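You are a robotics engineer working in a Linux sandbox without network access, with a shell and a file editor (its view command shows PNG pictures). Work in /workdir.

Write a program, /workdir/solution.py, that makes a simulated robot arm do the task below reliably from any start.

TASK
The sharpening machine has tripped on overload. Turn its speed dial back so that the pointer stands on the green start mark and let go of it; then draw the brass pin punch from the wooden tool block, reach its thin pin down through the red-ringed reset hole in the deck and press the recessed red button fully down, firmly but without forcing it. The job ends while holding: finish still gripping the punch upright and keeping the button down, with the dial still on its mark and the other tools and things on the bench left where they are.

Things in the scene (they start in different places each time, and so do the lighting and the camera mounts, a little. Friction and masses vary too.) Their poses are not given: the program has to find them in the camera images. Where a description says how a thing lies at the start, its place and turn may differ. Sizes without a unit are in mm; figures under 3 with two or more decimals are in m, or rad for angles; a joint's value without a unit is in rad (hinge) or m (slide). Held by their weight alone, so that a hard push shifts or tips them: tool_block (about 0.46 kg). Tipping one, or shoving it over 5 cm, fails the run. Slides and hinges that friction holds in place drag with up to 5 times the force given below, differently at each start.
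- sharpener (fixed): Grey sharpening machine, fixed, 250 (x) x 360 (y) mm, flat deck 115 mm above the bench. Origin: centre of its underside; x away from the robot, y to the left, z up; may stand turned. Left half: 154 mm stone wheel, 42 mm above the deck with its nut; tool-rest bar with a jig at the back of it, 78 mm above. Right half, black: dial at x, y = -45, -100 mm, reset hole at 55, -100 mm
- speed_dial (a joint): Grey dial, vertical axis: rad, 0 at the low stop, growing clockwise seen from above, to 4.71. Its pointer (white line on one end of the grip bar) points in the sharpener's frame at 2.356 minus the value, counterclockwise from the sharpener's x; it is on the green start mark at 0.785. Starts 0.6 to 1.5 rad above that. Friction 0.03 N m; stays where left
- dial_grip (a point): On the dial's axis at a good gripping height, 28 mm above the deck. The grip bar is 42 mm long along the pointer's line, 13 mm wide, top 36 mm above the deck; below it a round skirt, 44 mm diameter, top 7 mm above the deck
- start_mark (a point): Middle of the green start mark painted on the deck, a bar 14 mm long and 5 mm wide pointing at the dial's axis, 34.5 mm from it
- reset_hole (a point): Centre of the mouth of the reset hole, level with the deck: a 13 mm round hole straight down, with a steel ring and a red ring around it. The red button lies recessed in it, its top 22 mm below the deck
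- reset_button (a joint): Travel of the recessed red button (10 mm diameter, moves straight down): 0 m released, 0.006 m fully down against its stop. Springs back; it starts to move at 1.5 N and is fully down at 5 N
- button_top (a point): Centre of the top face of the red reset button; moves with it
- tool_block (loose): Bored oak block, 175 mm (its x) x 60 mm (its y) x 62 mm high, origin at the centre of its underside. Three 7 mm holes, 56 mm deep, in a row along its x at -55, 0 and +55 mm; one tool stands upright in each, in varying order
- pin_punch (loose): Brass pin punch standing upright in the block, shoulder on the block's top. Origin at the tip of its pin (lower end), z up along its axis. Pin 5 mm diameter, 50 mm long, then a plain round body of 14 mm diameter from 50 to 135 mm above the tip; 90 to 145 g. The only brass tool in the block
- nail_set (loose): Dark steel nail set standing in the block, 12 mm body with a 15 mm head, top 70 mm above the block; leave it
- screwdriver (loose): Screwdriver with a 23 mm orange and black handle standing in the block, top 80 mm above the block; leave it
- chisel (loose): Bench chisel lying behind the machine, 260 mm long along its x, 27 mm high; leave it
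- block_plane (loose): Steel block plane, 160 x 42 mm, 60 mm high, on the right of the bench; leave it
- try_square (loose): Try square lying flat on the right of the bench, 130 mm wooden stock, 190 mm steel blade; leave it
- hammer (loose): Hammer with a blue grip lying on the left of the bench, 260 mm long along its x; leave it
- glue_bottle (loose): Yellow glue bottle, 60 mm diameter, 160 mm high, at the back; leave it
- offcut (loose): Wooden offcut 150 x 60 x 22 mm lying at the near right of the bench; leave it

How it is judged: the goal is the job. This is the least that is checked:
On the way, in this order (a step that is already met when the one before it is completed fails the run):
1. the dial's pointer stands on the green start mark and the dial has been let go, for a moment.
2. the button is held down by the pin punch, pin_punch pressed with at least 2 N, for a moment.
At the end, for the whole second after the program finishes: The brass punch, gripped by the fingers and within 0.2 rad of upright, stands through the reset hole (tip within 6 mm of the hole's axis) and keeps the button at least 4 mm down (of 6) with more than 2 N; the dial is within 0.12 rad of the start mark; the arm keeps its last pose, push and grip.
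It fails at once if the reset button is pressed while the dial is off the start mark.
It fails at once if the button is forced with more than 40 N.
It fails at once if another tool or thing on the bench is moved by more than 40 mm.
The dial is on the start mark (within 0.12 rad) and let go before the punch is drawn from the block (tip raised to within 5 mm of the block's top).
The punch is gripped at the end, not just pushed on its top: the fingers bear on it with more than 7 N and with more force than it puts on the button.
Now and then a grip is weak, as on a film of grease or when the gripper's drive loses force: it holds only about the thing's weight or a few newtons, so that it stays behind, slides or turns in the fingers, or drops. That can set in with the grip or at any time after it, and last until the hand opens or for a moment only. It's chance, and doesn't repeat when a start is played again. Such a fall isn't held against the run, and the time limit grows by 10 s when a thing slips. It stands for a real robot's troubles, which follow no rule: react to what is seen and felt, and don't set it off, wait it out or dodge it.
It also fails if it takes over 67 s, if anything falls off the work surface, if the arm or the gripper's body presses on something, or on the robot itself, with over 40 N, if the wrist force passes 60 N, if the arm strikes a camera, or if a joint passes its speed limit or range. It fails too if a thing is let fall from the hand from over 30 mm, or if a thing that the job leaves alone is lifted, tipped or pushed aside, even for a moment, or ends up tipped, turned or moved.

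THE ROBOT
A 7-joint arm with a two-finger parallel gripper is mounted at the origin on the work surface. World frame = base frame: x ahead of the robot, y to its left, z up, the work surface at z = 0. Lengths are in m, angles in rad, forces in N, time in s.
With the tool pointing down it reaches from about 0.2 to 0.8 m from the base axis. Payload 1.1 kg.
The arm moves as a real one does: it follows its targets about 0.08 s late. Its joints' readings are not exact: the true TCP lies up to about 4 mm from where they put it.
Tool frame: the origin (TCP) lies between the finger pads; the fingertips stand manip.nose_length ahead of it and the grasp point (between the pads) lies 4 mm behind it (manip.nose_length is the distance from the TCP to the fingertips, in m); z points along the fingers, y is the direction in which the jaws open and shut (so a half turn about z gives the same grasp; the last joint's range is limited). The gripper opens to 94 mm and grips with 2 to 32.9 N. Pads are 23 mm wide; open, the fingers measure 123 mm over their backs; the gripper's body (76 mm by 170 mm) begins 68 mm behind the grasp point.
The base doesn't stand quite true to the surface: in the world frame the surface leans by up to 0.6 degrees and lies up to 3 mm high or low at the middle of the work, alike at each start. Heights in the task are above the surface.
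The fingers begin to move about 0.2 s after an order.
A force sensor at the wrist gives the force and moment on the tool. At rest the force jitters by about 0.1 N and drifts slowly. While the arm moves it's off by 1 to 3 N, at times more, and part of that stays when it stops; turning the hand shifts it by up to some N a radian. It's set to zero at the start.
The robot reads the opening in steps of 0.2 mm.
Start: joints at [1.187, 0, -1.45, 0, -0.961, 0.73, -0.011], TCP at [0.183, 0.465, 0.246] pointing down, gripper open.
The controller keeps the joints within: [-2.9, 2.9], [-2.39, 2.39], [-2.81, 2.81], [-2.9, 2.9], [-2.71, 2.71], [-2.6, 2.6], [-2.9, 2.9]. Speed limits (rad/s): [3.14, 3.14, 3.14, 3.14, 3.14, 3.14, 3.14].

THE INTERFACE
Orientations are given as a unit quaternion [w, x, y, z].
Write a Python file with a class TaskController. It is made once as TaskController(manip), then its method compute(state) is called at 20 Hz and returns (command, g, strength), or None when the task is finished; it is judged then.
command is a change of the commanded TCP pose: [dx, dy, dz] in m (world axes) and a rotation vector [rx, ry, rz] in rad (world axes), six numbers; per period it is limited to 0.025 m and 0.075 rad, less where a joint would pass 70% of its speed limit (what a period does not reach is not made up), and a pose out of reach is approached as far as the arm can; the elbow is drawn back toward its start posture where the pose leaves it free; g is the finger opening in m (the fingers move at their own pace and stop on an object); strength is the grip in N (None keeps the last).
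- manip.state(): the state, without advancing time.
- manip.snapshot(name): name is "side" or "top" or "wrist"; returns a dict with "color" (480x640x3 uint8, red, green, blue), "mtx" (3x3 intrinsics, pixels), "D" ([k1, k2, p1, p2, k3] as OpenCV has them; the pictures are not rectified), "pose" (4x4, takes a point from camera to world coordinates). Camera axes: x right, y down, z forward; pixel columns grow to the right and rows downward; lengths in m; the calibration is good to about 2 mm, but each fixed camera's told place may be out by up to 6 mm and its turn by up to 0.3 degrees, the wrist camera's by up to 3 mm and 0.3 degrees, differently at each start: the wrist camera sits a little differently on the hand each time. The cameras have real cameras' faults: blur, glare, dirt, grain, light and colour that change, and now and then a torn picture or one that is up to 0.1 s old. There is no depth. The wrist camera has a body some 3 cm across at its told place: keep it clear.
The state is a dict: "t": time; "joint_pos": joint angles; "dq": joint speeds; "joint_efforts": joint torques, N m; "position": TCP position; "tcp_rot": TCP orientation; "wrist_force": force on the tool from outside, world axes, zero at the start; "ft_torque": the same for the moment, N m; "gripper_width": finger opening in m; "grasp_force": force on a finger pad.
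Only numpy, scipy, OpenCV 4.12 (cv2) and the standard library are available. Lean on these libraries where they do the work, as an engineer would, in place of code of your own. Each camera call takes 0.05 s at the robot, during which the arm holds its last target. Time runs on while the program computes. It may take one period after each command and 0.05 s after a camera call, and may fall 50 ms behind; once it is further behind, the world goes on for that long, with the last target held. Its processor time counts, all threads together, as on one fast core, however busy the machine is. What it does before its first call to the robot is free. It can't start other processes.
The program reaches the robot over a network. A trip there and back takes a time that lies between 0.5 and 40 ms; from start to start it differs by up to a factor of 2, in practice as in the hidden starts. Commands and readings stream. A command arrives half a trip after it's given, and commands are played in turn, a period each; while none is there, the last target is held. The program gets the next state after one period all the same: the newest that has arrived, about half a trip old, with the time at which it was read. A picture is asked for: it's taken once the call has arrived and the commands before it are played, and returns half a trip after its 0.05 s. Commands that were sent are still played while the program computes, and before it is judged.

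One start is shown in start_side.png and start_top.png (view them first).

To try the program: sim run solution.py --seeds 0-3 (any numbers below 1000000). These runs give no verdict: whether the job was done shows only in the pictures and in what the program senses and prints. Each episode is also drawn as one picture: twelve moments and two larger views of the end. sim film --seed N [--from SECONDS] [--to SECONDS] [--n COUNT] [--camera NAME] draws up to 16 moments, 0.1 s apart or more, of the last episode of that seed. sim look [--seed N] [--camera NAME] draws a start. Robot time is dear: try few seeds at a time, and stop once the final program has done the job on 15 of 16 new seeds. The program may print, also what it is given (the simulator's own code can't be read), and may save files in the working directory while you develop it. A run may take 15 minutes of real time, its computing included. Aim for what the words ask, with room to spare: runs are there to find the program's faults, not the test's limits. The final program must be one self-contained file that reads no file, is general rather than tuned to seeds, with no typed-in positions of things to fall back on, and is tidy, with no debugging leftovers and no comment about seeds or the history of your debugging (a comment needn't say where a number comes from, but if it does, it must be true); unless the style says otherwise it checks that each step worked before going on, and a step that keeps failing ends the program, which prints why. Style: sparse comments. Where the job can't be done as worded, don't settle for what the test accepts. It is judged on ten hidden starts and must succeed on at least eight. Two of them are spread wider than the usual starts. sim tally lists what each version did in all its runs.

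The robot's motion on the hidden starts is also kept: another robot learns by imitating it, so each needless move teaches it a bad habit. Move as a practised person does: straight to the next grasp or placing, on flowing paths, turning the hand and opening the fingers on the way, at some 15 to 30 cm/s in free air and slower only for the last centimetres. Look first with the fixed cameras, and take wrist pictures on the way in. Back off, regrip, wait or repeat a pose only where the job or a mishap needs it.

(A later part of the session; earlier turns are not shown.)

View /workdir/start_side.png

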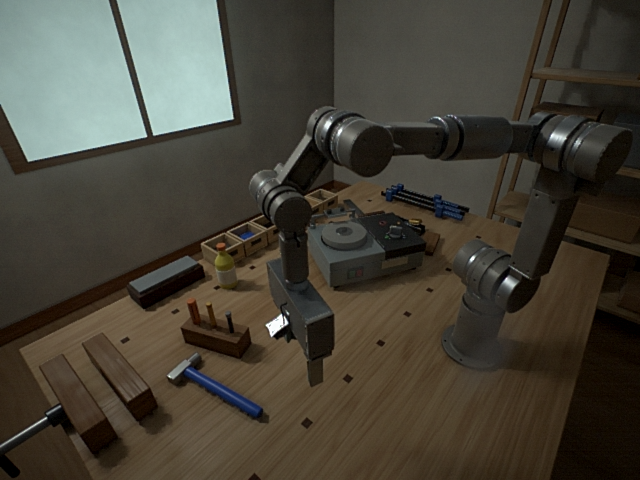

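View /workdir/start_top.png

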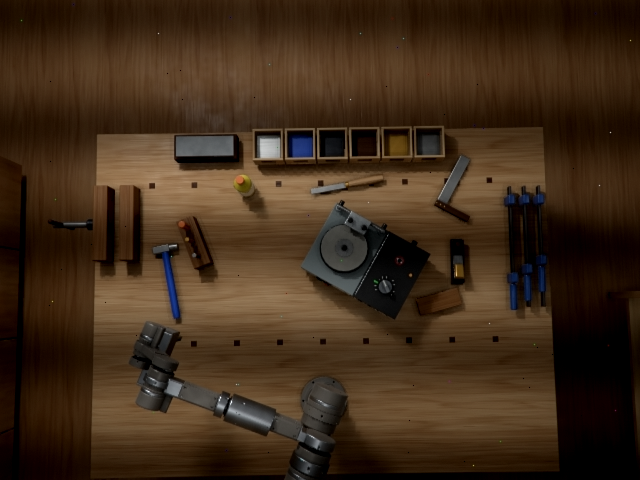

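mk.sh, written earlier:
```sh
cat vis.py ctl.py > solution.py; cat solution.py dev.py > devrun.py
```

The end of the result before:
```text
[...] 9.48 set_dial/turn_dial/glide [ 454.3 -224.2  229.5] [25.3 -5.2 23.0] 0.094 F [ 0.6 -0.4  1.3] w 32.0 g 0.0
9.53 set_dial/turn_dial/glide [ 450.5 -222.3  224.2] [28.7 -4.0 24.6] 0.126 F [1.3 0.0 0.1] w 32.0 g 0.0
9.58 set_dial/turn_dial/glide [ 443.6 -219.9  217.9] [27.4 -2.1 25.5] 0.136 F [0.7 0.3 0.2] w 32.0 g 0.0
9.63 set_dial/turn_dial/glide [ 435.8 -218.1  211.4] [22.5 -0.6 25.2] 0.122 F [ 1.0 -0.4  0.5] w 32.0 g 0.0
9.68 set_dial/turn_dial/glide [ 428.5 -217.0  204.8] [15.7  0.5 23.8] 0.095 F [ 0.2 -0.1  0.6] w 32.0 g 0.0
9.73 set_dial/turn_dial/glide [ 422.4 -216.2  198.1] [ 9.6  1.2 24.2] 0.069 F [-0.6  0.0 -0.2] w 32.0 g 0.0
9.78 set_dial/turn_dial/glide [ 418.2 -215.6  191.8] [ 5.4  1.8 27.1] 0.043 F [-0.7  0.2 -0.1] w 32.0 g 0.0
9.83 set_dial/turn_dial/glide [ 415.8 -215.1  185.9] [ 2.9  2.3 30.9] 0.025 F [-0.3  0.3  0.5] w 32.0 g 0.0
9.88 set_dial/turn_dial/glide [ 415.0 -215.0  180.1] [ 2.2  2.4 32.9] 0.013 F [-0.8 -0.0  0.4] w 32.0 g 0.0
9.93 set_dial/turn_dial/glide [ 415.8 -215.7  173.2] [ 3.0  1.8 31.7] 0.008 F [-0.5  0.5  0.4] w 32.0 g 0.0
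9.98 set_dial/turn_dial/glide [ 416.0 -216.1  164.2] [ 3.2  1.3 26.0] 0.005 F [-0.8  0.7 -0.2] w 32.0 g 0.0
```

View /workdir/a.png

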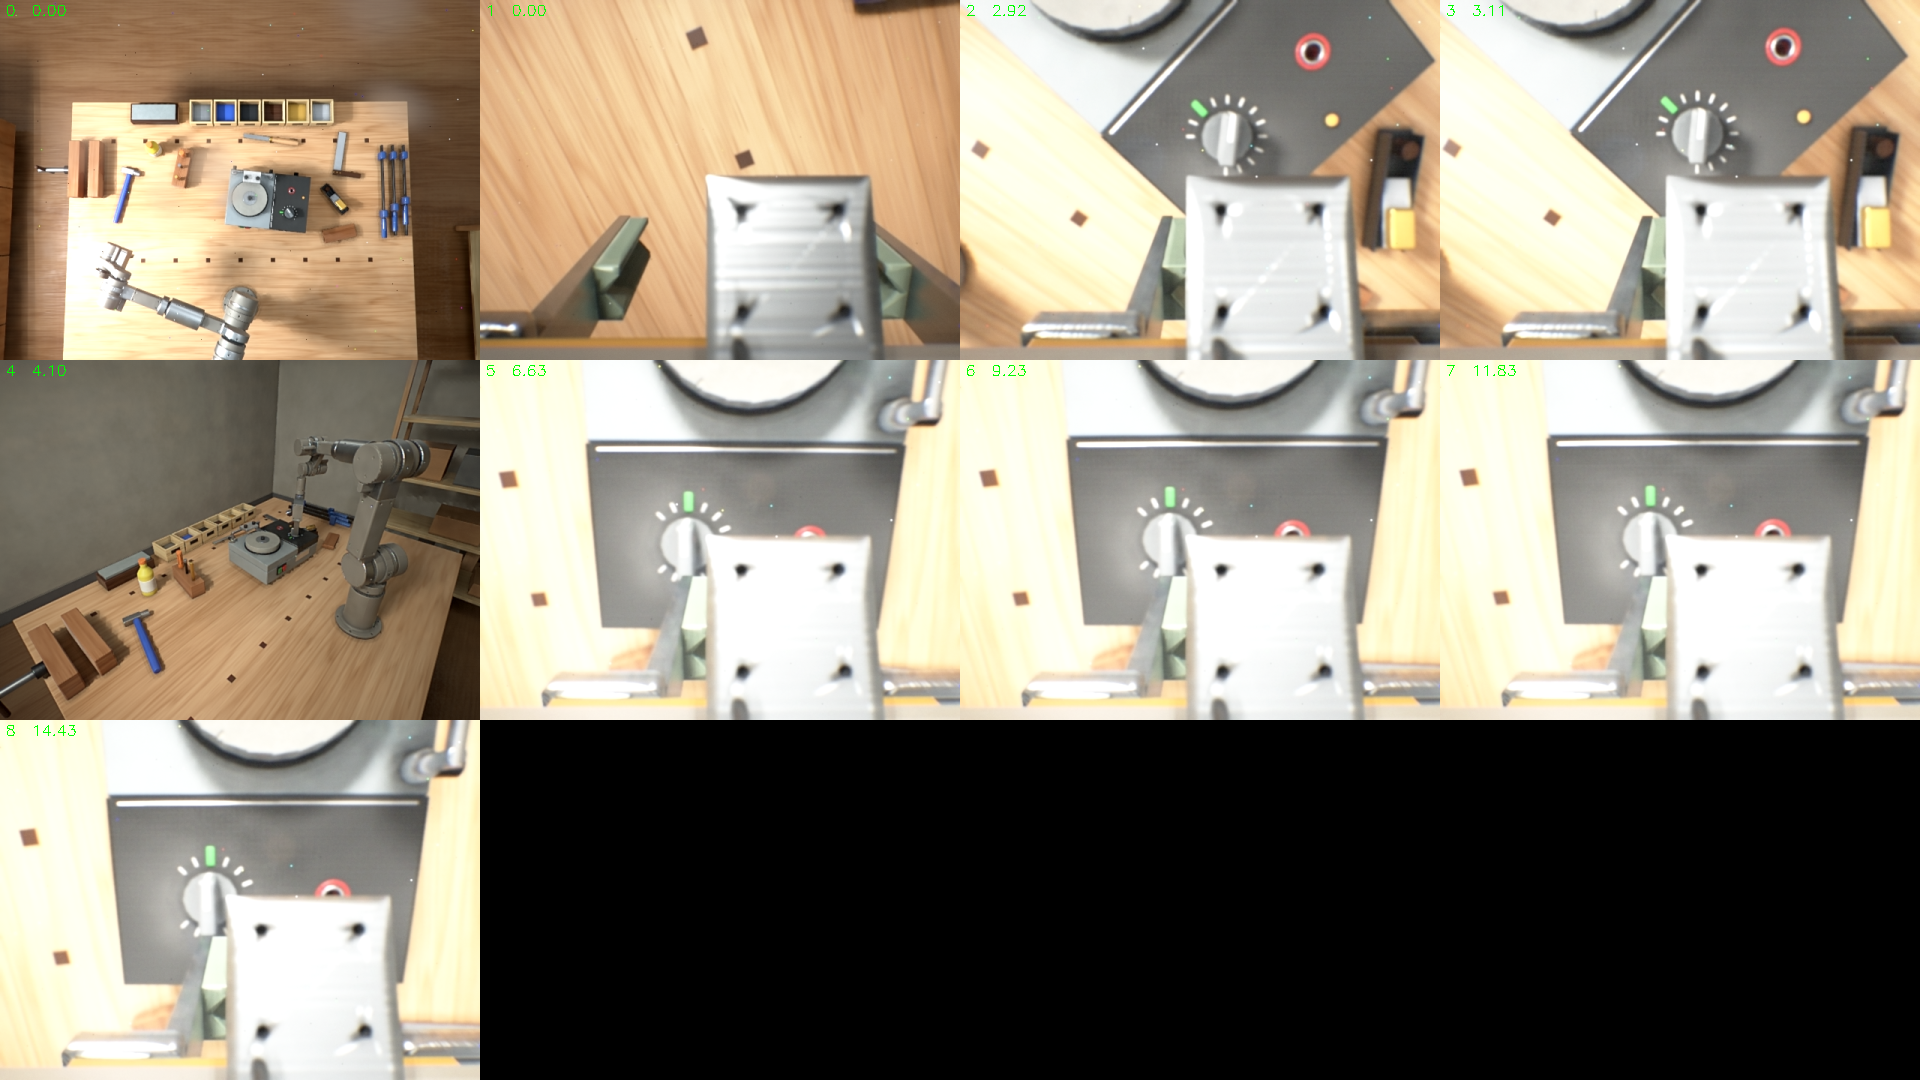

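```bash
cd /workdir; python3 - <<'E'
s=open('vis.py').read()
a=s.index('def pointer_error');b=s.index('def block_outline')
s=s[:a]+'''def pointer_error(view, machine):
    """The angle by which the dial stands clockwise of the start mark, from the run of the bar's and pointer's edges."""
    errors = np.arange(-0.7, 2.2, 0.01)
    along, across = span(0.017, 0.002), span(0.009, 0.0005)
    turns = Rotation.from_rotvec(np.outer(machine.yaw + np.pi / 2 - errors, up(1))).as_matrix()
    points = machine(DIAL + up(BAR_TOP)) + grid(along, across, [0.0]) @ turns.transpose(0, 2, 1)
    grey = np.log(blur(np.float32(view.image), 0.7).mean(2) + 20)
    strips, free = (view.sample(m, points).reshape(len(errors), len(along), -1) for m in (grey, view.free))
    slope = np.tanh(np.diff(strips) / 0.06) * free[..., 1:]
    sharpness = (slope.mean(1) ** 2).mean(1)
    best = np.argmax(sharpness)
    return errors[best], sharpness[best], np.median(sharpness), free[best].mean()


'''+s[b:]
open('vis.py','w').write(s)
E
cat > v.py <<'E'
from vis import *
import pickle,glob,time
np.set_printoptions(precision=3,suppress=True,linewidth=160)
for f in sorted(glob.glob('data/p1_*'))+['data/r_3643.pkl']:
    pics=pickle.load(open(f,'rb'))[0]
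    m=find_machine(View(pics[0]));sh=camera_shift(pics[1]);print(f)
    V=[View(p,sh) for p in pics[2:] if p['name']=='wrist']
    q=next(q for q in (fit_machine(v,m) for v in V) if q)
    for v in V:
        if v.sample(v.free,q(DIAL+up(.036))[None])[0]>0: t=time.time();print('  ',np.array(pointer_error(v,q)),round(time.time()-t,3))
E
python3 v.py
```

```text
data/p1_00.pkl
   [0.87  0.236 0.037 1.   ] 0.025
   [0.9   0.201 0.028 1.   ] 0.023
   [0.87  0.246 0.014 1.   ] 0.02
   [0.87  0.268 0.016 1.   ] 0.021
   [0.87  0.261 0.014 1.   ] 0.022
   [0.86  0.202 0.022 1.   ] 0.021
   [0.88  0.139 0.007 1.   ] 0.02
   [0.87  0.161 0.007 1.   ] 0.021
   [0.86  0.191 0.014 1.   ] 0.02
   [0.8   0.181 0.035 0.988] 0.021
data/p1_01.pkl
   [0.73  0.27  0.034 1.   ] 0.021
   [0.73  0.236 0.031 1.   ] 0.024
   [0.73  0.318 0.02  1.   ] 0.024
   [0.72  0.32  0.017 1.   ] 0.022
   [0.73  0.331 0.019 1.   ] 0.024
   [0.7   0.296 0.028 1.   ] 0.024
   [0.7   0.289 0.025 0.998] 0.024
data/p1_02.pkl
   [0.84  0.285 0.034 1.   ] 0.024
   [0.8   0.268 0.013 1.   ] 0.02
   [0.8   0.296 0.012 1.   ] 0.021
   [0.79  0.298 0.012 1.   ] 0.021
   [0.81  0.246 0.018 0.932] 0.02
   [0.84  0.27  0.017 1.   ] 0.019
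   [0.83  0.28  0.022 1.   ] 0.021
   [0.82  0.304 0.037 1.   ] 0.02
data/p1_03.pkl
   [0.92  0.213 0.024 1.   ] 0.029
   [0.93  0.222 0.02  1.   ] 0.028
   [0.94 0.23 0.01 1.  ] 0.028
   [0.95  0.251 0.01  1.   ] 0.028
   [0.94  0.257 0.011 1.   ] 0.029
   [0.93  0.149 0.004 1.   ] 0.028
   [0.91  0.139 0.004 1.   ] 0.028
data/p1_10.pkl
   [1.32  0.297 0.043 1.   ] 0.021
   [1.3   0.292 0.02  1.   ] 0.021
   [1.31  0.391 0.014 1.   ] 0.02
   [1.31  0.396 0.013 1.   ] 0.021
   [1.32  0.398 0.018 1.   ] 0.021
   [1.3   0.293 0.016 1.   ] 0.02
   [1.3   0.25  0.016 1.   ] 0.02
data/r_3643.pkl
   [0.86  0.197 0.018 1.   ] 0.02
   [0.85  0.212 0.018 1.   ] 0.02
   [-0.05   0.096  0.01   0.792] 0.02
   [-0.05   0.122  0.013  0.889] 0.02
   [-0.01   0.134  0.011  0.94 ] 0.019
   [0.    0.134 0.011 0.941] 0.019
```

```bash
cd /workdir; python3 - <<'E'
s=open('vis.py').read()
s=s.replace("return errors[best], sharpness[best], np.median(sharpness), free[best].mean()","return errors[best] if sharpness[best] > max(0.03, 3 * np.median(sharpness)) and free[best].mean() > 0.7 else None")
open('vis.py','w').write(s)
s=open('ctl.py').read()
s=s.replace("dial + up(0.115) + 0.045 * ahead(self.machine.yaw)","self.machine(DIAL + [0.052, -0.012, 0.12])")
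open('ctl.py','w').write(s)
E
sh mk.sh; sim run devrun.py --seeds 0; python3 lg.py 3643 6.5 30 | cut -c1-150;python3 sheet.py data/r_3643.pkl a.png
```

```text
seed 0: ran (19.66 s, 0.13 s of it while the program computed)
  peaks (forces smoothed over 0.04 s; joint_speed as a share of its limit): {'wrist_N': 8.58, 'joint_speed': 0.58}
  printed:
    key 3643 t 18.3 shift [-0.0015  -0.00365  0.0004 ] dial 0.020000000000000684 ('punch', 'nail_set', 'screwdriver')
seed 0 drawn, picture: /workdir/pics/film_19_0.png
1 run
6.53 set_dial/check_dial/glide [ 441.0 -226.3  223.5] [-22.4   8.1  -9.6] 0.002 F [-0.8 -0.9  0.3] w 32.0 g 0.0
6.58 draw_punch/glide [ 449.5 -229.2  229.7] [-15.1  -1.4  -3.9] 0.003 F [-0.5 -0.5  0.4] w 32.0 g 0.0
6.72 draw_punch/glide [ 463.5 -233.9  238.2] [ -2.7 -14.7   3.9] 0.008 F [ 0.6 -0.2  0.5] w 32.0 g 0.0
6.78 draw_punch/glide [ 463.6 -233.2  237.7] [ -4.7 -24.7   2.7] 0.016 F [-1.3 -0.8 -1.1] w 32.0 g 0.0
6.83 draw_punch/glide [ 465.3 -229.9  237.8] [ -5.4 -34.2   1.9] 0.032 F [-0.3 -1.1 -0.3] w 32.0 g 0.0
6.88 draw_punch/glide [ 467.8 -223.1  237.6] [ -5.7 -41.7   0.8] 0.056 F [ 0.2 -1.1  0.5] w 32.0 g 0.0
6.92 draw_punch/glide [ 470.2 -213.5  237.8] [ -5.9 -46.4   0.1] 0.083 F [-1.0 -0.6  0.6] w 32.0 g 0.0
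6.97 draw_punch/glide [ 472.3 -201.3  238.4] [ -6.5 -48.5   0.0] 0.109 F [-0.3 -0.6  0.4] w 32.0 g 0.0
7.03 draw_punch/glide [ 474.9 -187.6  239.3] [ -6.7 -49.2   0.3] 0.134 F [-0.2 -0.8  0.2] w 32.0 g 0.0
7.08 draw_punch/glide [ 477.7 -173.2  240.4] [ -6.6 -49.1   0.7] 0.157 F [-0.3 -0.1  0.7] w 32.0 g 0.0
7.12 draw_punch/glide [ 480.5 -158.7  241.4] [ -6.5 -48.8   1.2] 0.177 F [-0.7  0.4  1.1] w 32.0 g 0.0
7.17 draw_punch/glide [ 483.3 -144.1  242.2] [ -6.2 -47.8   1.6] 0.191 F [-0.7  0.5  0.7] w 32.0 g 0.0
7.22 draw_punch/glide [ 486.1 -129.6  242.9] [ -5.8 -46.1   2.0] 0.199 F [ 0.1  0.3 -0.0] w 32.0 g 0.0
7.28 draw_punch/glide [ 488.8 -115.3  243.5] [ -5.4 -44.0   2.3] 0.203 F [-0.3 -0.4 -0.6] w 32.0 g 0.0
7.33 draw_punch/glide [ 491.5 -101.4  243.9] [ -5.0 -42.0   2.5] 0.204 F [0.9 0.6 0.0] w 32.0 g 0.0
7.38 draw_punch/glide [494.0 -88.2 244.0] [ -4.7 -40.3   2.6] 0.205 F [0.7 0.3 0.0] w 32.0 g 0.0
7.42 draw_punch/glide [496.1 -75.6 244.1] [ -4.7 -39.0   2.5] 0.205 F [-0.5  0.7  0.6] w 32.0 g 0.0
7.47 draw_punch/glide [497.8 -63.3 244.0] [ -5.2 -38.0   2.5] 0.205 F [-0.3  0.6  0.2] w 32.0 g 0.0
7.53 draw_punch/glide [499.2 -51.5 244.0] [ -5.9 -37.3   2.5] 0.206 F [ 0.4  0.5 -0.2] w 32.0 g 0.0
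7.58 draw_punch/glide [500.3 -39.8 244.0] [ -6.9 -36.8   2.5] 0.206 F [ 0.5  0.3 -1.0] w 32.0 g 0.0
7.62 draw_punch/glide [501.6 -28.5 244.1] [ -7.7 -36.6   2.7] 0.206 F [-0.3 -0.1 -0.9] w 32.0 g 0.0
7.67 draw_punch/glide [502.9 -17.3 244.1] [ -8.5 -36.5   2.9] 0.206 F [-0.7 -0.2 -0.3] w 32.0 g 0.0
7.72 draw_punch/glide [504.7  -6.1 244.0] [ -8.9 -36.8   3.0] 0.205 F [-0.5  0.4 -0.6] w 32.0 g 0.0
7.78 draw_punch/glide [506.8   5.0 243.9] [ -8.9 -37.2   3.2] 0.205 F [ 0.1 -0.1  0.0] w 32.0 g 0.0
7.83 draw_punch/glide [509.0  16.2 243.8] [ -9.0 -37.8   3.5] 0.205 F [ 0.8  0.4 -0.5] w 32.0 g 0.0
7.88 draw_punch/glide [511.1  27.5 243.6] [ -9.2 -38.7   3.7] 0.205 F [0.6 0.5 0.7] w 32.0 g 0.0
7.92 draw_punch/glide [513.3  38.9 243.4] [ -9.4 -40.0   3.9] 0.205 F [0.1 1.0 1.2] w 32.0 g 0.0
7.97 draw_punch/glide [515.5  50.7 243.1] [ -9.7 -41.6   4.2] 0.205 F [-0.2 -0.7 -0.2] w 32.0 g 0.0
8.03 draw_punch/glide [517.8  62.7 242.7] [-10.1 -43.7   4.5] 0.205 F [ 0.4 -0.4 -1.0] w 32.0 g 0.0
8.07 draw_punch/glide [520.2  75.3 242.3] [-10.4 -45.5   4.9] 0.199 F [ 0.4  0.3 -0.2] w 32.0 g 0.0
8.12 draw_punch/glide [522.7  88.4 241.8] [-10.7 -46.7   5.2] 0.188 F [-0.3 -0.7  0.6] w 32.0 g 0.0
8.18 draw_punch/glide [525.3 102.2 241.2] [-10.7 -47.3   5.6] 0.172 F [-0.4 -0.0  0.3] w 32.0 g 0.0
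8.22 draw_punch/glide [528.0 116.4 240.5] [-10.7 -47.4   5.9] 0.152 F [ 0.1 -0.1  0.8] w 32.0 g 0.0
8.28 draw_punch/glide [530.8 130.8 239.7] [-10.7 -47.1   6.1] 0.130 F [ 0.9 -0.7 -0.1] w 32.0 g 0.0
8.32 draw_punch/glide [533.5 145.2 238.7] [-10.3 -44.9   6.2] 0.102 F [ 0.7 -2.2  0.7] w 32.0 g 0.0
8.38 draw_punch/glide [536.1 159.5 237.7] [ -9.5 -40.8   6.1] 0.074 F [ 0.1 -1.8  0.1] w 32.0 g 0.0
8.43 draw_punch/glide [538.8 173.6 236.7] [ -8.4 -34.8   5.7] 0.048 F [ 0.4 -0.9  0.7] w 32.0 g 0.0
8.47 draw_punch/glide [541.2 186.5 235.5] [ -7.1 -27.8   5.1] 0.029 F [-0.2 -0.6  0.5] w 32.0 g 0.0
8.53 draw_punch/glide [543.2 197.7 234.4] [ -5.9 -20.6   4.4] 0.016 F [ 0.5  0.7 -0.5] w 32.0 g 0.0
8.57 draw_punch/look [544.7 206.7 233.4] [ -6.2 -13.4   5.0] 0.009 F [ 0.9 -0.4 -0.8] w 32.0 g 0.0
8.72 draw_punch/look [547.5 220.0 231.7] [-5.4 -1.8  4.8] 0.003 F [ 1.0 -0.3  0.1] w 32.0 g 0.0
8.78 draw_punch/glide [547.8 220.2 231.6] [-6.1 -4.9  6.6] 0.002 F [ 0.7 -1.0  0.1] w 32.0 g 0.0
8.92 draw_punch/glide [552.2 222.8 228.8] [-3.1 -7.4  6.7] -0.002 F [ 0.7 -0.6  0.1] w 32.0 g 0.0
8.97 draw_punch/glide [552.5 223.3 227.8] [ -4.9 -13.7   9.8] -0.008 F [ 0.2 -1.7  0.4] w 32.0 g 0.0
9.02 draw_punch/glide [553.3 225.0 226.8] [ -6.4 -19.9  13.6] -0.018 F [ 0.1 -1.6  0.6] w 32.0 g 0.0
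9.07 draw_punch/glide [555.1 228.9 224.8] [ -6.9 -23.8  16.7] -0.027 F [-0.1 -1.9  0.7] w 32.0 g 0.0
9.12 draw_punch/glide [557.3 235.1 221.3] [ -6.9 -25.4  18.7] -0.034 F [ 0.0 -1.7  0.9] w 32.0 g 0.0
9.17 draw_punch/glide [559.6 242.7 216.5] [ -6.9 -25.1  19.6] -0.038 F [ 0.8 -1.2  0.1] w 32.0 g 0.0
9.22 draw_punch/glide [561.8 250.8 210.8] [ -6.7 -23.9  20.2] -0.038 F [ 0.2 -1.6 -0.5] w 32.0 g 0.0
9.27 draw_punch/glide [563.8 258.7 204.9] [ -6.2 -20.8  20.0] -0.034 F [ 1.2 -0.9  0.0] w 32.0 g 0.0
9.32 draw_punch/glide [565.6 266.2 198.8] [ -5.0 -15.7  19.0] -0.028 F [ 0.7 -0.7 -0.2] w 32.0 g 0.0
9.37 draw_punch/glide [567.2 273.1 192.6] [-3.6 -9.1 17.2] -0.019 F [ 0.4 -0.4  0.2] w 32.0 g 0.0
9.42 draw_punch/glide [568.7 278.7 186.3] [-2.0 -3.5 17.2] -0.012 F [ 0.8 -0.2  0.5] w 32.0 g 0.0
9.47 draw_punch/glide [569.8 282.2 180.9] [-1.0  0.1 20.2] -0.006 F [ 0.5 -0.5 -0.9] w 32.0 g 0.0
9.52 draw_punch/glide [571.6 284.2 178.2] [ 0.9  2.0 27.1] -0.002 F [ 0.3 -0.2  0.1] w 32.0 g 0.0
9.57 draw_punch/glide [573.4 285.1 174.8] [ 2.7  2.9 33.4] -0.001 F [ 1.2 -0.9  1.2] w 32.0 g 0.0
9.62 draw_punch/glide [573.9 285.4 168.6] [ 3.2  3.2 36.8] 0.000 F [ 1.8 -0.7  1.5] w 32.0 g 0.0
9.67 draw_punch/glide [573.5 285.2 159.4] [ 2.7  3.0 36.9] 0.000 F [ 1.0 -1.1  1.3] w 32.0 g 0.0
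9.72 draw_punch/glide [572.5 284.7 148.6] [ 1.8  2.5 33.4] 0.001 F [-0.1 -0.8 -0.3] w 32.0 g 0.0
9.77 draw_punch/glide [571.6 284.3 137.5] [ 0.8  2.1 27.5] 0.001 F [ 0.5 -0.3  0.0] w 32.0 g 0.0
9.82 draw_punch/glide [570.9 283.7 126.9] [ 0.2  1.5 20.1] 0.001 F [ 0.8 -0.7 -0.9] w 32.0 g 0.0
9.87 draw_punch/glide [570.3 283.1 117.9] [-0.4  1.0 12.2] 0.001 F [ 0.3 -0.8 -0.8] w 32.0 g 0.0
9.92 draw_punch/wait [569.8 282.9 111.3] [-0.9  0.7  5.5] 0.001 F [ 0.4 -0.3 -1.2] w 32.0 g 0.0
9.97 draw_punch/wait [569.6 282.8 107.2] [-1.1  0.6  1.4] 0.001 F [-0.2 -0.5 -1.1] w 32.0 g 0.0
10.02 draw_punch/wait [569.7 282.9 105.6] [-1.0  0.7 -0.2] 0.001 F [ 0.3 -0.5 -0.8] w 32.0 g 0.0
10.07 draw_punch/wait [570.1 283.0 105.6] [-0.6  0.9 -0.2] 0.001 F [ 0.6 -0.5  0.3] w 32.0 g 0.0
10.12 draw_punch/wait [570.2 283.1 105.5] [-0.5  0.9 -0.2] 0.001 F [ 0.6 -0.7 -0.1] w 32.0 g 0.0
10.17 draw_punch/wait [570.3 283.1 105.5] [-0.4  1.0 -0.2] 0.001 F [ 0.4 -0.5 -0.0] w 31.7 g 0.0
10.22 draw_punch/wait [570.3 283.2 105.6] [-0.4  1.0 -0.2] 0.001 F [ 0.5 -0.6  0.1] w 26.3 g 0.0
10.27 draw_punch/wait [570.4 283.2 105.6] [-0.4  1.0 -0.2] 0.001 F [ 0.5 -0.6  0.0] w 18.0 g 0.0
10.32 carry/glide [570.3 283.2 105.5] [-0.4  1.0 -1.2] 0.001 F [ 0.2 -0.6 -0.1] w 13.3 g 32.9
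10.37 carry/glide [570.4 283.2 105.6] [-0.4  1.0 -4.2] 0.001 F [ 0.5 -0.6 -0.1] w 13.3 g 32.9
10.42 carry/glide [570.4 283.2 105.5] [-0.4  1.0 -9.3] 0.001 F [ 0.5 -0.6  0.0] w 13.3 g 32.9
10.47 carry/glide [570.4 283.2 105.5] [ -0.4   1.0 -16.1] 0.001 F [ 0.7 -0.5  0.1] w 13.3 g 32.9
10.52 carry/glide [570.2 283.1 105.6] [ -0.5   0.9 -23.1] 0.001 F [ 1.1 -0.5 -1.3] w 13.3 g 32.9
10.57 carry/glide [569.0 282.5 107.0] [ -1.7   0.3 -28.8] 0.001 F [ 1.3 -0.4 -2.7] w 13.3 g 32.9
10.62 carry/glide [568.5 282.3 112.1] [ -2.2   0.1 -30.8] 0.001 F [ 1.7 -1.0 -2.5] w 13.3 g 32.9
10.67 carry/glide [568.7 282.4 120.1] [ -2.0   0.2 -29.9] 0.001 F [ 1.6 -1.1 -0.8] w 13.3 g 32.9
10.72 carry/glide [569.2 282.6 129.3] [ -1.5   0.4 -28.8] 0.001 F [ 0.7 -1.1 -0.1] w 13.3 g 32.9
10.77 carry/glide [569.9 282.9 138.5] [ -0.9   0.8 -29.8] 0.001 F [-0.1 -1.2 -0.5] w 13.3 g 32.9
10.82 carry/glide [570.4 283.2 147.3] [ -0.4   1.0 -33.5] 0.002 F [ 0.4 -1.6 -1.1] w 13.3 g 32.9
10.87 carry/glide [570.3 283.1 155.9] [ -0.4   1.0 -39.3] 0.002 F [-0.1 -1.3 -1.7] w 13.3 g 32.9
10.92 carry/glide [570.0 283.0 165.6] [ -0.7   0.8 -44.3] 0.002 F [ 1.3 -1.2 -2.0] w 13.3 g 32.9
10.97 carry/glide [569.8 282.9 177.2] [ -0.9   0.7 -47.6] 0.002 F [ 0.9 -0.5 -2.2] w 13.3 g 32.9
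11.02 carry/glide [569.8 282.9 190.7] [ -1.0   0.7 -47.8] 0.002 F [ 0.9 -1.2 -1.2] w 13.3 g 32.9
11.07 carry/glide [570.0 283.0 205.7] [ -0.7   0.8 -44.5] 0.001 F [ 1.3 -0.7 -1.9] w 13.3 g 32.9
11.12 carry/glide [570.4 283.2 220.9] [ -0.4   1.0 -38.7] 0.001 F [ 0.0 -1.5 -1.2] w 13.3 g 32.9
11.17 carry/glide [570.7 283.3 235.6] [  0.1   2.2 -31.7] 0.001 F [-0.5 -0.1 -0.9] w 13.3 g 32.9
11.22 carry/glide [571.1 283.5 248.5] [  0.9   5.5 -25.8] 0.001 F [-0.2  0.0 -1.3] w 13.3 g 32.9
11.27 carry/glide [571.3 283.6 259.1] [  1.7  11.3 -22.1] 0.002 F [ 0.4 -0.7  0.2] w 13.3 g 32.9
11.32 carry/glide [571.0 283.3 267.4] [  2.4  19.6 -20.5] 0.003 F [ 0.1 -0.2 -0.4] w 13.3 g 32.9
11.37 carry/glide [570.3 281.1 274.1] [  3.0  28.9 -20.0] 0.004 F [ 0.5  0.0 -1.0] w 13.3 g 32.9
11.42 carry/glide [569.4 276.2 280.1] [  3.6  37.7 -19.3] 0.005 F [ 0.6 -0.4 -2.2] w 13.3 g 32.9
11.47 carry/glide [568.4 268.4 286.3] [  4.2  43.9 -17.2] 0.006 F [ 0.4  0.1 -3.5] w 13.3 g 32.9
11.52 carry/glide [568.3 258.0 294.6] [  5.8  47.8 -12.2] 0.006 F [ 0.5 -0.1 -1.8] w 13.3 g 32.9
11.57 carry/glide [567.9 245.4 302.5] [ 7.1 49.6 -7.0] 0.005 F [ 0.4  0.1 -0.4] w 13.3 g 32.9
11.62 carry/glide [566.2 231.1 308.5] [ 7.0 49.8 -3.2] 0.004 F [ 0.3 -1.1 -0.2] w 13.3 g 32.9
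11.67 carry/glide [564.0 216.3 312.8] [ 6.5 49.6 -0.8] 0.004 F [ 0.4 -1.3 -0.0] w 13.3 g 32.9
11.72 carry/glide [562.4 201.7 315.8] [ 6.6 49.6  0.7] 0.003 F [ 0.4 -1.5 -0.4] w 13.3 g 32.9
11.77 carry/glide [560.7 187.0 318.2] [ 6.5 49.6  1.8] 0.003 F [ 0.4 -1.3 -0.6] w 13.3 g 32.9
11.82 carry/glide [558.9 172.4 320.0] [ 6.5 49.6  2.7] 0.003 F [-0.2 -1.3 -0.5] w 13.3 g 32.9
11.87 carry/glide [557.2 157.7 321.6] [ 6.5 49.6  3.4] 0.003 F [-0.4 -1.0 -0.9] w 13.3 g 32.9
11.92 carry/glide [555.6 143.1 322.9] [ 6.5 49.6  4.0] 0.003 F [ 1.6 -0.9 -0.3] w 13.3 g 32.9
11.97 carry/glide [553.9 128.4 323.9] [ 6.5 49.6  4.6] 0.003 F [ 0.9 -1.0 -1.5] w 13.3 g 32.9
12.02 carry/glide [552.2 113.7 324.8] [ 6.5 49.6  5.1] 0.003 F [ 0.5 -1.3 -1.6] w 13.3 g 32.9
12.07 carry/glide [550.5  99.0 325.5] [ 6.5 49.6  5.6] 0.003 F [ 0.8 -0.6 -1.3] w 13.3 g 32.9
12.12 carry/glide [548.9  84.3 326.0] [ 6.5 49.5  6.0] 0.003 F [ 0.8 -1.0 -0.7] w 13.3 g 32.9
12.17 carry/glide [547.2  69.6 326.4] [ 6.5 49.5  6.4] 0.003 F [ 0.6 -0.8 -1.8] w 13.3 g 32.9
12.22 carry/glide [545.5  54.9 326.6] [ 6.5 49.5  6.8] 0.003 F [ 0.7 -1.2 -0.4] w 13.3 g 32.9
12.27 carry/glide [543.8  40.2 326.7] [ 6.5 49.5  7.2] 0.003 F [ 0.4  0.0 -1.2] w 13.3 g 32.9
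12.32 carry/glide [542.2  25.5 326.7] [ 6.6 49.4  7.7] 0.003 F [ 0.9 -0.3 -1.3] w 13.3 g 32.9
12.37 carry/glide [540.5  10.8 326.6] [ 6.6 49.4  8.3] 0.003 F [ 0.6  0.0 -1.9] w 13.3 g 32.9
12.42 carry/glide [538.9  -3.9 326.4] [ 6.6 49.3  9.0] 0.003 F [-0.4  0.7 -0.8] w 13.3 g 32.9
12.47 carry/glide [537.2 -18.6 325.9] [ 6.6 49.3  9.7] 0.003 F [-0.1  0.7 -0.6] w 13.3 g 32.9
12.52 carry/glide [535.6 -33.3 325.3] [ 6.7 49.2 10.5] 0.003 F [ 0.3  0.6 -1.1] w 13.3 g 32.9
12.57 carry/glide [533.9 -48.0 324.5] [ 6.7 49.0 11.5] 0.003 F [ 0.4  1.1 -0.9] w 13.3 g 32.9
12.62 carry/glide [532.2 -62.7 323.4] [ 6.6 48.9 12.5] 0.003 F [ 0.2 -0.1 -0.2] w 13.3 g 32.9
12.67 carry/glide [530.3 -77.3 322.1] [ 6.3 48.7 13.8] 0.003 F [-0.1 -1.0 -1.4] w 13.3 g 32.9
12.72 carry/glide [528.1 -91.8 321.0] [ 5.8 48.5 15.9] 0.003 F [ 0.1 -1.3 -1.3] w 13.3 g 32.9
12.77 carry/glide [ 525.6 -106.2  320.0] [ 4.9 48.3 18.7] 0.003 F [ 0.0 -0.7 -0.9] w 13.3 g 32.9
12.82 carry/glide [ 523.0 -120.5  319.1] [ 4.0 48.0 22.4] 0.003 F [-0.3 -0.9 -1.0] w 13.3 g 32.9
12.87 carry/glide [ 521.3 -134.8  317.3] [ 3.8 47.3 26.1] 0.003 F [ 0.1 -0.6 -0.6] w 13.3 g 32.9
12.92 carry/glide [ 519.9 -149.1  314.2] [ 3.9 46.0 30.0] 0.003 F [ 0.6 -1.0 -1.0] w 13.3 g 32.9
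12.97 carry/glide [ 518.4 -163.2  310.1] [ 3.7 43.3 34.0] 0.002 F [ 1.2 -0.8  0.3] w 13.3 g 32.9
13.02 carry/glide [ 517.0 -176.9  304.8] [ 3.3 38.1 37.4] 0.002 F [ 1.0 -1.9 -1.0] w 13.3 g 32.9
13.07 carry/glide [ 515.8 -190.1  298.4] [ 2.7 31.0 40.0] 0.002 F [ 1.0 -0.5 -0.6] w 13.3 g 32.9
13.12 carry/glide [ 514.6 -202.1  290.7] [ 2.0 22.7 41.1] 0.001 F [-0.1 -0.8 -0.3] w 13.3 g 32.9
13.17 carry/glide [ 513.5 -211.9  282.1] [ 1.1 14.6 39.7] -0.000 F [ 0.2 -1.5 -0.2] w 13.3 g 32.9
13.22 carry/glide [ 513.0 -219.3  272.5] [ 0.6  7.7 35.3] -0.001 F [ 0.2 -1.7 -0.1] w 13.3 g 32.9
13.27 carry/glide [ 512.6 -224.2  262.0] [ 0.2  2.9 28.0] -0.002 F [-0.0 -0.7 -1.3] w 13.3 g 32.9
13.32 press [ 511.9 -226.5  252.0] [-0.5  0.6 19.9] -0.002 F [ 0.8 -1.6 -1.7] w 13.3 g 32.9
13.37 press [ 511.2 -227.1  243.8] [-1.1 -0.1 13.8] -0.002 F [ 0.7 -0.7 -2.4] w 13.3 g 32.9
13.42 press [ 511.0 -227.1  238.3] [-1.4 -0.0 10.3] -0.001 F [ 0.8 -0.1 -1.7] w 13.3 g 32.9
13.47 press [ 511.2 -227.2  235.1] [-1.2 -0.1  8.0] -0.001 F [ 0.2 -0.4 -1.1] w 13.3 g 32.9
13.52 press [ 511.6 -227.4  233.0] [-0.7 -0.3  6.9] -0.001 F [ 0.3 -0.1 -1.0] w 13.3 g 32.9
13.57 press [ 512.0 -227.6  231.2] [-0.3 -0.5  6.1] -0.001 F [ 0.5 -0.5 -1.2] w 13.3 g 32.9
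13.62 press [ 512.1 -227.6  229.6] [-0.3 -0.5  5.6] -0.001 F [ 0.5 -0.5 -1.3] w 13.3 g 32.9
13.67 press [ 512.1 -227.6  228.3] [-0.3 -0.5  5.3] -0.001 F [ 0.7 -0.7 -1.0] w 13.3 g 32.9
13.72 press [ 512.2 -227.7  227.1] [-0.2 -0.6  5.1] -0.001 F [ 0.4 -0.5 -1.1] w 13.3 g 32.9
13.77 press [ 512.2 -227.7  226.0] [-0.2 -0.6  4.9] -0.001 F [ 0.5 -0.7 -0.6] w 13.3 g 32.9
13.82 press [ 512.2 -227.7  224.8] [-0.2 -0.6  4.7] -0.001 F [ 0.5 -0.9 -1.0] w 13.3 g 32.9
13.87 press [ 512.2 -227.7  223.6] [-0.2 -0.6  4.6] -0.001 F [ 0.4 -0.6 -0.8] w 13.3 g 32.9
13.92 press [ 512.1 -227.6  222.5] [-0.2 -0.6  4.4] -0.001 F [ 0.3 -0.8 -1.0] w 13.3 g 32.9
13.97 press [ 512.1 -227.6  221.4] [-0.2 -0.6  4.3] -0.001 F [ 0.2 -0.7 -0.6] w 13.3 g 32.9
14.02 press [ 512.3 -227.4  220.3] [-0.1 -0.3  4.2] -0.001 F [ 0.4 -0.6 -0.8] w 13.3 g 32.9
14.07 press [ 512.4 -227.1  219.2] [ 0.0 -0.0  4.2] -0.000 F [ 0.6 -0.3 -0.7] w 13.3 g 32.9
14.12 press [ 512.4 -227.1  218.2] [0.0 0.0 4.1] -0.000 F [ 0.6 -0.7 -0.8] w 13.3 g 32.9
14.17 press [ 512.4 -227.1  217.1] [0.0 0.0 4.1] -0.000 F [ 0.5 -0.4 -0.7] w 13.3 g 32.9
14.22 press [ 512.4 -227.1  216.1] [0.0 0.0 4.1] -0.000 F [ 0.7 -0.7 -1.0] w 13.3 g 32.9
14.27 press [ 512.4 -227.1  215.1] [0.0 0.0 4.1] -0.000 F [ 0.4 -0.9 -1.0] w 13.3 g 32.9
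14.32 press [ 512.4 -227.1  214.1] [0.0 0.0 4.1] -0.000 F [ 0.4 -0.6 -0.8] w 13.3 g 32.9
14.37 press [ 512.4 -227.1  213.1] [0.0 0.0 4.0] -0.000 F [ 0.5 -0.7 -0.9] w 13.3 g 32.9
14.42 press [ 512.4 -227.1  212.1] [0.0 0.0 4.0] -0.000 F [ 0.7 -0.7 -0.9] w 13.3 g 32.9
14.47 press [ 512.4 -227.1  211.1] [0.0 0.0 4.0] -0.000 F [ 0.7 -0.7 -0.8] w 13.3 g 32.9
14.52 press [ 512.4 -227.1  210.1] [0.0 0.0 4.0] -0.000 F [ 0.6 -0.5 -0.8] w 13.3 g 32.9
14.57 press [ 512.4 -227.1  209.1] [0.0 0.0 4.0] -0.000 F [ 0.6 -0.9 -0.8] w 13.3 g 32.9
14.62 press [ 512.4 -227.1  208.1] [0.0 0.0 4.0] -0.000 F [ 0.5 -0.8 -0.9] w 13.3 g 32.9
14.67 press [ 512.4 -227.1  207.1] [0.0 0.0 4.0] -0.000 F [ 0.6 -0.7 -0.9] w 13.3 g 32.9
14.72 press [ 512.4 -227.1  206.1] [0.0 0.0 4.0] -0.000 F [ 0.6 -0.8 -1.0] w 13.3 g 32.9
14.77 press [ 512.4 -227.1  205.1] [0.0 0.0 4.0] -0.000 F [ 0.6 -0.5 -0.7] w 13.3 g 32.9
14.82 press [ 512.4 -227.1  204.1] [0.0 0.0 4.0] -0.000 F [ 0.5 -0.6 -0.8] w 13.3 g 32.9
14.87 press [ 512.4 -227.1  203.1] [0.0 0.0 4.0] -0.000 F [ 0.4 -0.8 -1.2] w 13.3 g 32.9
14.92 press [ 512.4 -227.1  202.1] [0.0 0.0 4.0] -0.000 F [ 0.6 -0.9 -1.2] w 13.3 g 32.9
14.97 press [ 512.4 -227.1  201.1] [0.0 0.0 4.0] -0.000 F [ 0.5 -0.6 -0.8] w 13.3 g 32.9
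15.02 press [ 512.4 -227.1  200.1] [0.0 0.0 4.0] -0.000 F [ 0.4 -0.9 -1.2] w 13.3 g 32.9
15.07 press [ 512.4 -227.1  199.1] [0.0 0.0 4.0] -0.000 F [ 0.5 -0.6 -0.7] w 13.3 g 32.9
15.12 press [ 512.4 -227.1  198.1] [0.0 0.0 4.0] -0.000 F [ 0.5 -0.6 -0.8] w 13.3 g 32.9
15.17 press [ 512.4 -227.1  197.1] [0.0 0.0 4.0] -0.000 F [ 0.3 -0.5 -0.9] w 13.3 g 32.9
15.22 press [ 512.4 -227.1  196.1] [0.0 0.0 4.0] -0.000 F [ 0.6 -0.7 -1.0] w 13.3 g 32.9
15.27 press [ 512.4 -227.1  195.1] [0.0 0.0 4.0] -0.000 F [ 0.6 -0.7 -0.9] w 13.3 g 32.9
15.32 press [ 512.4 -227.1  194.1] [0.0 0.0 4.0] -0.000 F [ 0.5 -0.8 -1.0] w 13.3 g 32.9
15.37 press [ 512.4 -227.0  193.1] [0.1 0.1 4.0] -0.000 F [ 0.6 -1.0 -1.0] w 13.3 g 32.9
15.42 press [ 512.5 -226.8  192.1] [0.2 0.3 4.0] -0.000 F [ 0.4 -0.8 -0.7] w 13.3 g 32.9
15.47 press [ 512.5 -226.7  191.1] [0.2 0.4 4.0] -0.000 F [ 0.5 -0.7 -1.0] w 13.3 g 32.9
15.52 press [ 512.5 -226.7  190.1] [0.2 0.4 4.0] -0.000 F [ 0.3 -0.8 -0.9] w 13.3 g 32.9
15.57 press [ 512.5 -226.7  189.1] [0.2 0.4 4.0] -0.000 F [ 0.7 -0.9 -1.0] w 13.3 g 32.9
15.62 press [ 512.5 -226.7  188.1] [0.2 0.4 4.0] -0.000 F [ 1.1 -0.8 -0.7] w 13.3 g 32.9
15.67 press [ 512.5 -226.7  187.1] [0.2 0.4 4.0] -0.001 F [ 1.0 -0.7 -1.1] w 13.3 g 32.9
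15.72 press [ 512.5 -226.7  186.1] [0.2 0.4 4.0] -0.000 F [ 0.8 -0.6 -0.7] w 13.3 g 32.9
15.77 press [ 512.6 -226.7  185.2] [0.2 0.4 4.1] -0.001 F [ 0.7 -0.6  0.7] w 13.3 g 32.9
15.82 press [ 512.7 -226.8  184.4] [0.4 0.3 3.6] -0.001 F [ 0.5 -0.5  1.2] w 13.3 g 32.9
15.87 press [ 512.8 -226.8  183.7] [0.4 0.3 3.0] -0.001 F [ 0.4 -0.2  1.4] w 13.3 g 32.9
15.92 press [ 512.8 -226.8  182.8] [0.4 0.3 2.3] -0.001 F [ 0.5 -0.3  1.7] w 13.3 g 32.9
15.97 press [ 512.8 -226.8  182.3] [0.4 0.3 2.0] -0.001 F [ 0.4 -0.3  2.0] w 13.3 g 32.9
16.02 press [ 512.8 -226.8  182.1] [0.4 0.3 1.9] -0.000 F [ 0.3 -0.3  2.4] w 13.3 g 32.9
16.07 press [ 512.8 -226.8  181.9] [0.5 0.3 1.9] -0.001 F [ 0.4 -0.4  2.5] w 13.3 g 32.9
16.12 press [ 512.8 -226.8  181.7] [0.5 0.3 1.9] -0.001 F [ 0.4 -0.3  2.6] w 13.3 g 32.9
16.17 press [ 512.8 -226.8  181.6] [0.5 0.3 1.9] -0.001 F [ 0.3 -0.4  2.7] w 13.3 g 32.9
16.22 press [ 512.8 -226.8  181.3] [0.4 0.3 1.8] -0.001 F [ 0.3 -0.4  2.8] w 13.3 g 32.9
16.27 press [ 512.8 -226.8  181.1] [0.4 0.3 1.7] -0.001 F [ 0.4 -0.6  3.0] w 13.3 g 32.9
16.32 press [ 512.8 -226.8  180.9] [0.4 0.3 1.7] -0.001 F [ 0.3 -0.4  3.1] w 13.3 g 32.9
16.37 press [ 512.8 -226.8  180.7] [0.4 0.3 1.6] -0.001 F [ 0.3 -0.6  3.3] w 13.3 g 32.9
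16.42 press [ 512.8 -226.8  180.5] [0.4 0.3 1.6] -0.001 F [ 0.3 -0.6  3.4] w 13.3 g 32.9
16.47 press [ 512.7 -226.8  180.4] [0.4 0.3 1.6] -0.001 F [ 0.2 -0.5  3.4] w 13.3 g 32.9
16.52 press [ 512.7 -226.8  180.2] [0.4 0.3 1.5] -0.001 F [ 0.3 -0.3  3.6] w 13.3 g 32.9
16.57 press [ 512.7 -226.8  180.1] [0.4 0.3 1.5] -0.001 F [ 0.4 -0.4  3.6] w 13.3 g 32.9
16.62 press [ 512.7 -226.8  179.9] [0.4 0.3 1.5] -0.001 F [ 0.4 -0.5  3.6] w 13.3 g 32.9
16.67 press [ 512.7 -226.8  179.8] [0.4 0.3 1.5] -0.001 F [ 0.4 -0.4  3.8] w 13.3 g 32.9
16.72 press [ 512.7 -226.8  179.6] [0.4 0.3 1.4] -0.001 F [ 0.4 -0.3  3.8] w 13.3 g 32.9
16.77 press [ 512.7 -226.8  179.5] [0.4 0.3 1.4] -0.001 F [ 0.3 -0.5  3.9] w 13.3 g 32.9
16.82 press [ 512.7 -226.8  179.3] [0.4 0.3 1.4] -0.001 F [ 0.4 -0.4  4.6] w 13.3 g 32.9
16.87 press [ 512.8 -226.8  179.3] [0.4 0.3 1.5] -0.001 F [ 0.4 -0.4  4.9] w 13.3 g 32.9
16.92 press [ 512.8 -226.8  179.3] [0.4 0.3 1.6] -0.001 F [ 0.3 -0.4  5.4] w 13.3 g 32.9
16.97 press [ 512.8 -226.8  179.3] [0.5 0.3 1.6] -0.001 F [ 0.3 -0.4  5.7] w 13.3 g 32.9
17.02 press [ 512.9 -226.8  179.3] [0.5 0.2 1.7] -0.001 F [ 0.3 -0.3  6.0] w 13.3 g 32.9
17.07 press [ 512.9 -226.9  179.3] [0.6 0.2 1.8] -0.001 F [ 0.3 -0.4  6.3] w 13.3 g 32.9
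17.12 press [ 512.9 -226.9  179.3] [0.6 0.2 1.8] -0.001 F [ 0.3 -0.2  6.6] w 13.3 g 32.9
17.17 press [ 512.9 -226.9  179.3] [0.6 0.2 1.9] -0.001 F [ 0.2 -0.2  6.8] w 13.3 g 32.9
17.22 press [ 513.0 -226.9  179.3] [0.6 0.2 1.9] -0.001 F [ 0.2 -0.2  6.8] w 13.3 g 32.9
17.27 press [ 513.0 -226.9  179.2] [0.6 0.2 1.9] -0.001 F [ 0.2 -0.2  7.0] w 13.3 g 32.9
17.32 press [ 513.0 -226.9  179.2] [0.7 0.2 2.0] -0.001 F [ 0.2 -0.2  7.1] w 13.3 g 32.9
17.37 press [ 513.0 -226.9  179.2] [0.7 0.2 2.0] -0.001 F [ 0.1 -0.2  7.3] w 13.3 g 32.9
17.42 press [ 513.0 -226.9  179.2] [0.7 0.2 2.0] -0.001 F [ 0.1 -0.2  7.3] w 13.3 g 32.9
17.47 press [ 513.1 -226.9  179.2] [0.7 0.2 2.1] -0.001 F [ 0.1 -0.3  7.6] w 13.3 g 32.9
17.52 press [ 513.1 -226.9  179.2] [0.7 0.2 2.1] -0.001 F [ 0.1 -0.1  7.6] w 13.3 g 32.9
17.57 press [ 513.1 -226.9  179.2] [0.7 0.1 2.1] -0.001 F [ 0.0 -0.1  7.6] w 13.3 g 32.9
17.62 press [ 513.1 -226.9  179.2] [0.8 0.1 2.2] -0.001 F [ 0.1 -0.2  7.8] w 13.3 g 32.9
17.67 press [ 513.1 -226.9  179.2] [0.8 0.1 2.2] -0.001 F [-0.0 -0.2  7.9] w 13.3 g 32.9
17.72 press [ 513.1 -227.0  179.2] [0.8 0.1 2.2] -0.001 F [-0.1  0.0  7.9] w 13.3 g 32.9
17.77 press [ 513.1 -227.0  179.2] [0.8 0.1 2.2] -0.001 F [-0.1 -0.2  8.0] w 13.3 g 32.9
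17.82 press [ 513.1 -227.0  179.2] [0.8 0.1 2.2] -0.001 F [-0.1 -0.2  8.2] w 13.3 g 32.9
17.87 press [ 513.2 -227.0  179.2] [0.8 0.1 2.2] -0.000 F [-0.0 -0.2  8.2] w 13.3 g 32.9
17.92 press [ 513.2 -227.0  179.2] [0.8 0.1 2.3] -0.001 F [-0.0 -0.1  8.3] w 13.3 g 32.9
17.97 press [ 513.2 -227.0  179.2] [0.8 0.1 2.3] -0.001 F [-0.1 -0.1  8.3] w 13.3 g 32.9
18.02 press [ 513.2 -227.0  179.2] [0.8 0.1 2.3] -0.001 F [-0.1 -0.1  8.2] w 13.3 g 32.9
18.07 press [ 513.2 -227.0  179.2] [0.8 0.1 2.3] -0.001 F [-0.1  0.0  8.5] w 13.3 g 32.9
18.12 press [ 513.2 -227.0  179.2] [0.8 0.1 2.3] -0.001 F [ 0.0 -0.0  8.4] w 13.3 g 32.9
18.17 press [ 513.2 -227.0  179.2] [0.8 0.1 2.3] -0.001 F [-0.0  0.0  8.5] w 13.3 g 32.9
18.22 press [ 513.2 -227.0  179.2] [0.8 0.1 2.3] -0.001 F [-0.0 -0.1  8.5] w 13.3 g 32.9
18.27 press [ 513.2 -227.0  179.2] [0.8 0.1 2.3] -0.001 F [-0.1 -0.0  8.4] w 13.3 g 32.9
18.32  [ 513.2 -227.0  179.2] [0.9 0.1 2.3] -0.001 F [-0.0 -0.1  8.5] w 13.3 g 32.9
```

View /workdir/pics/film_19_0.png

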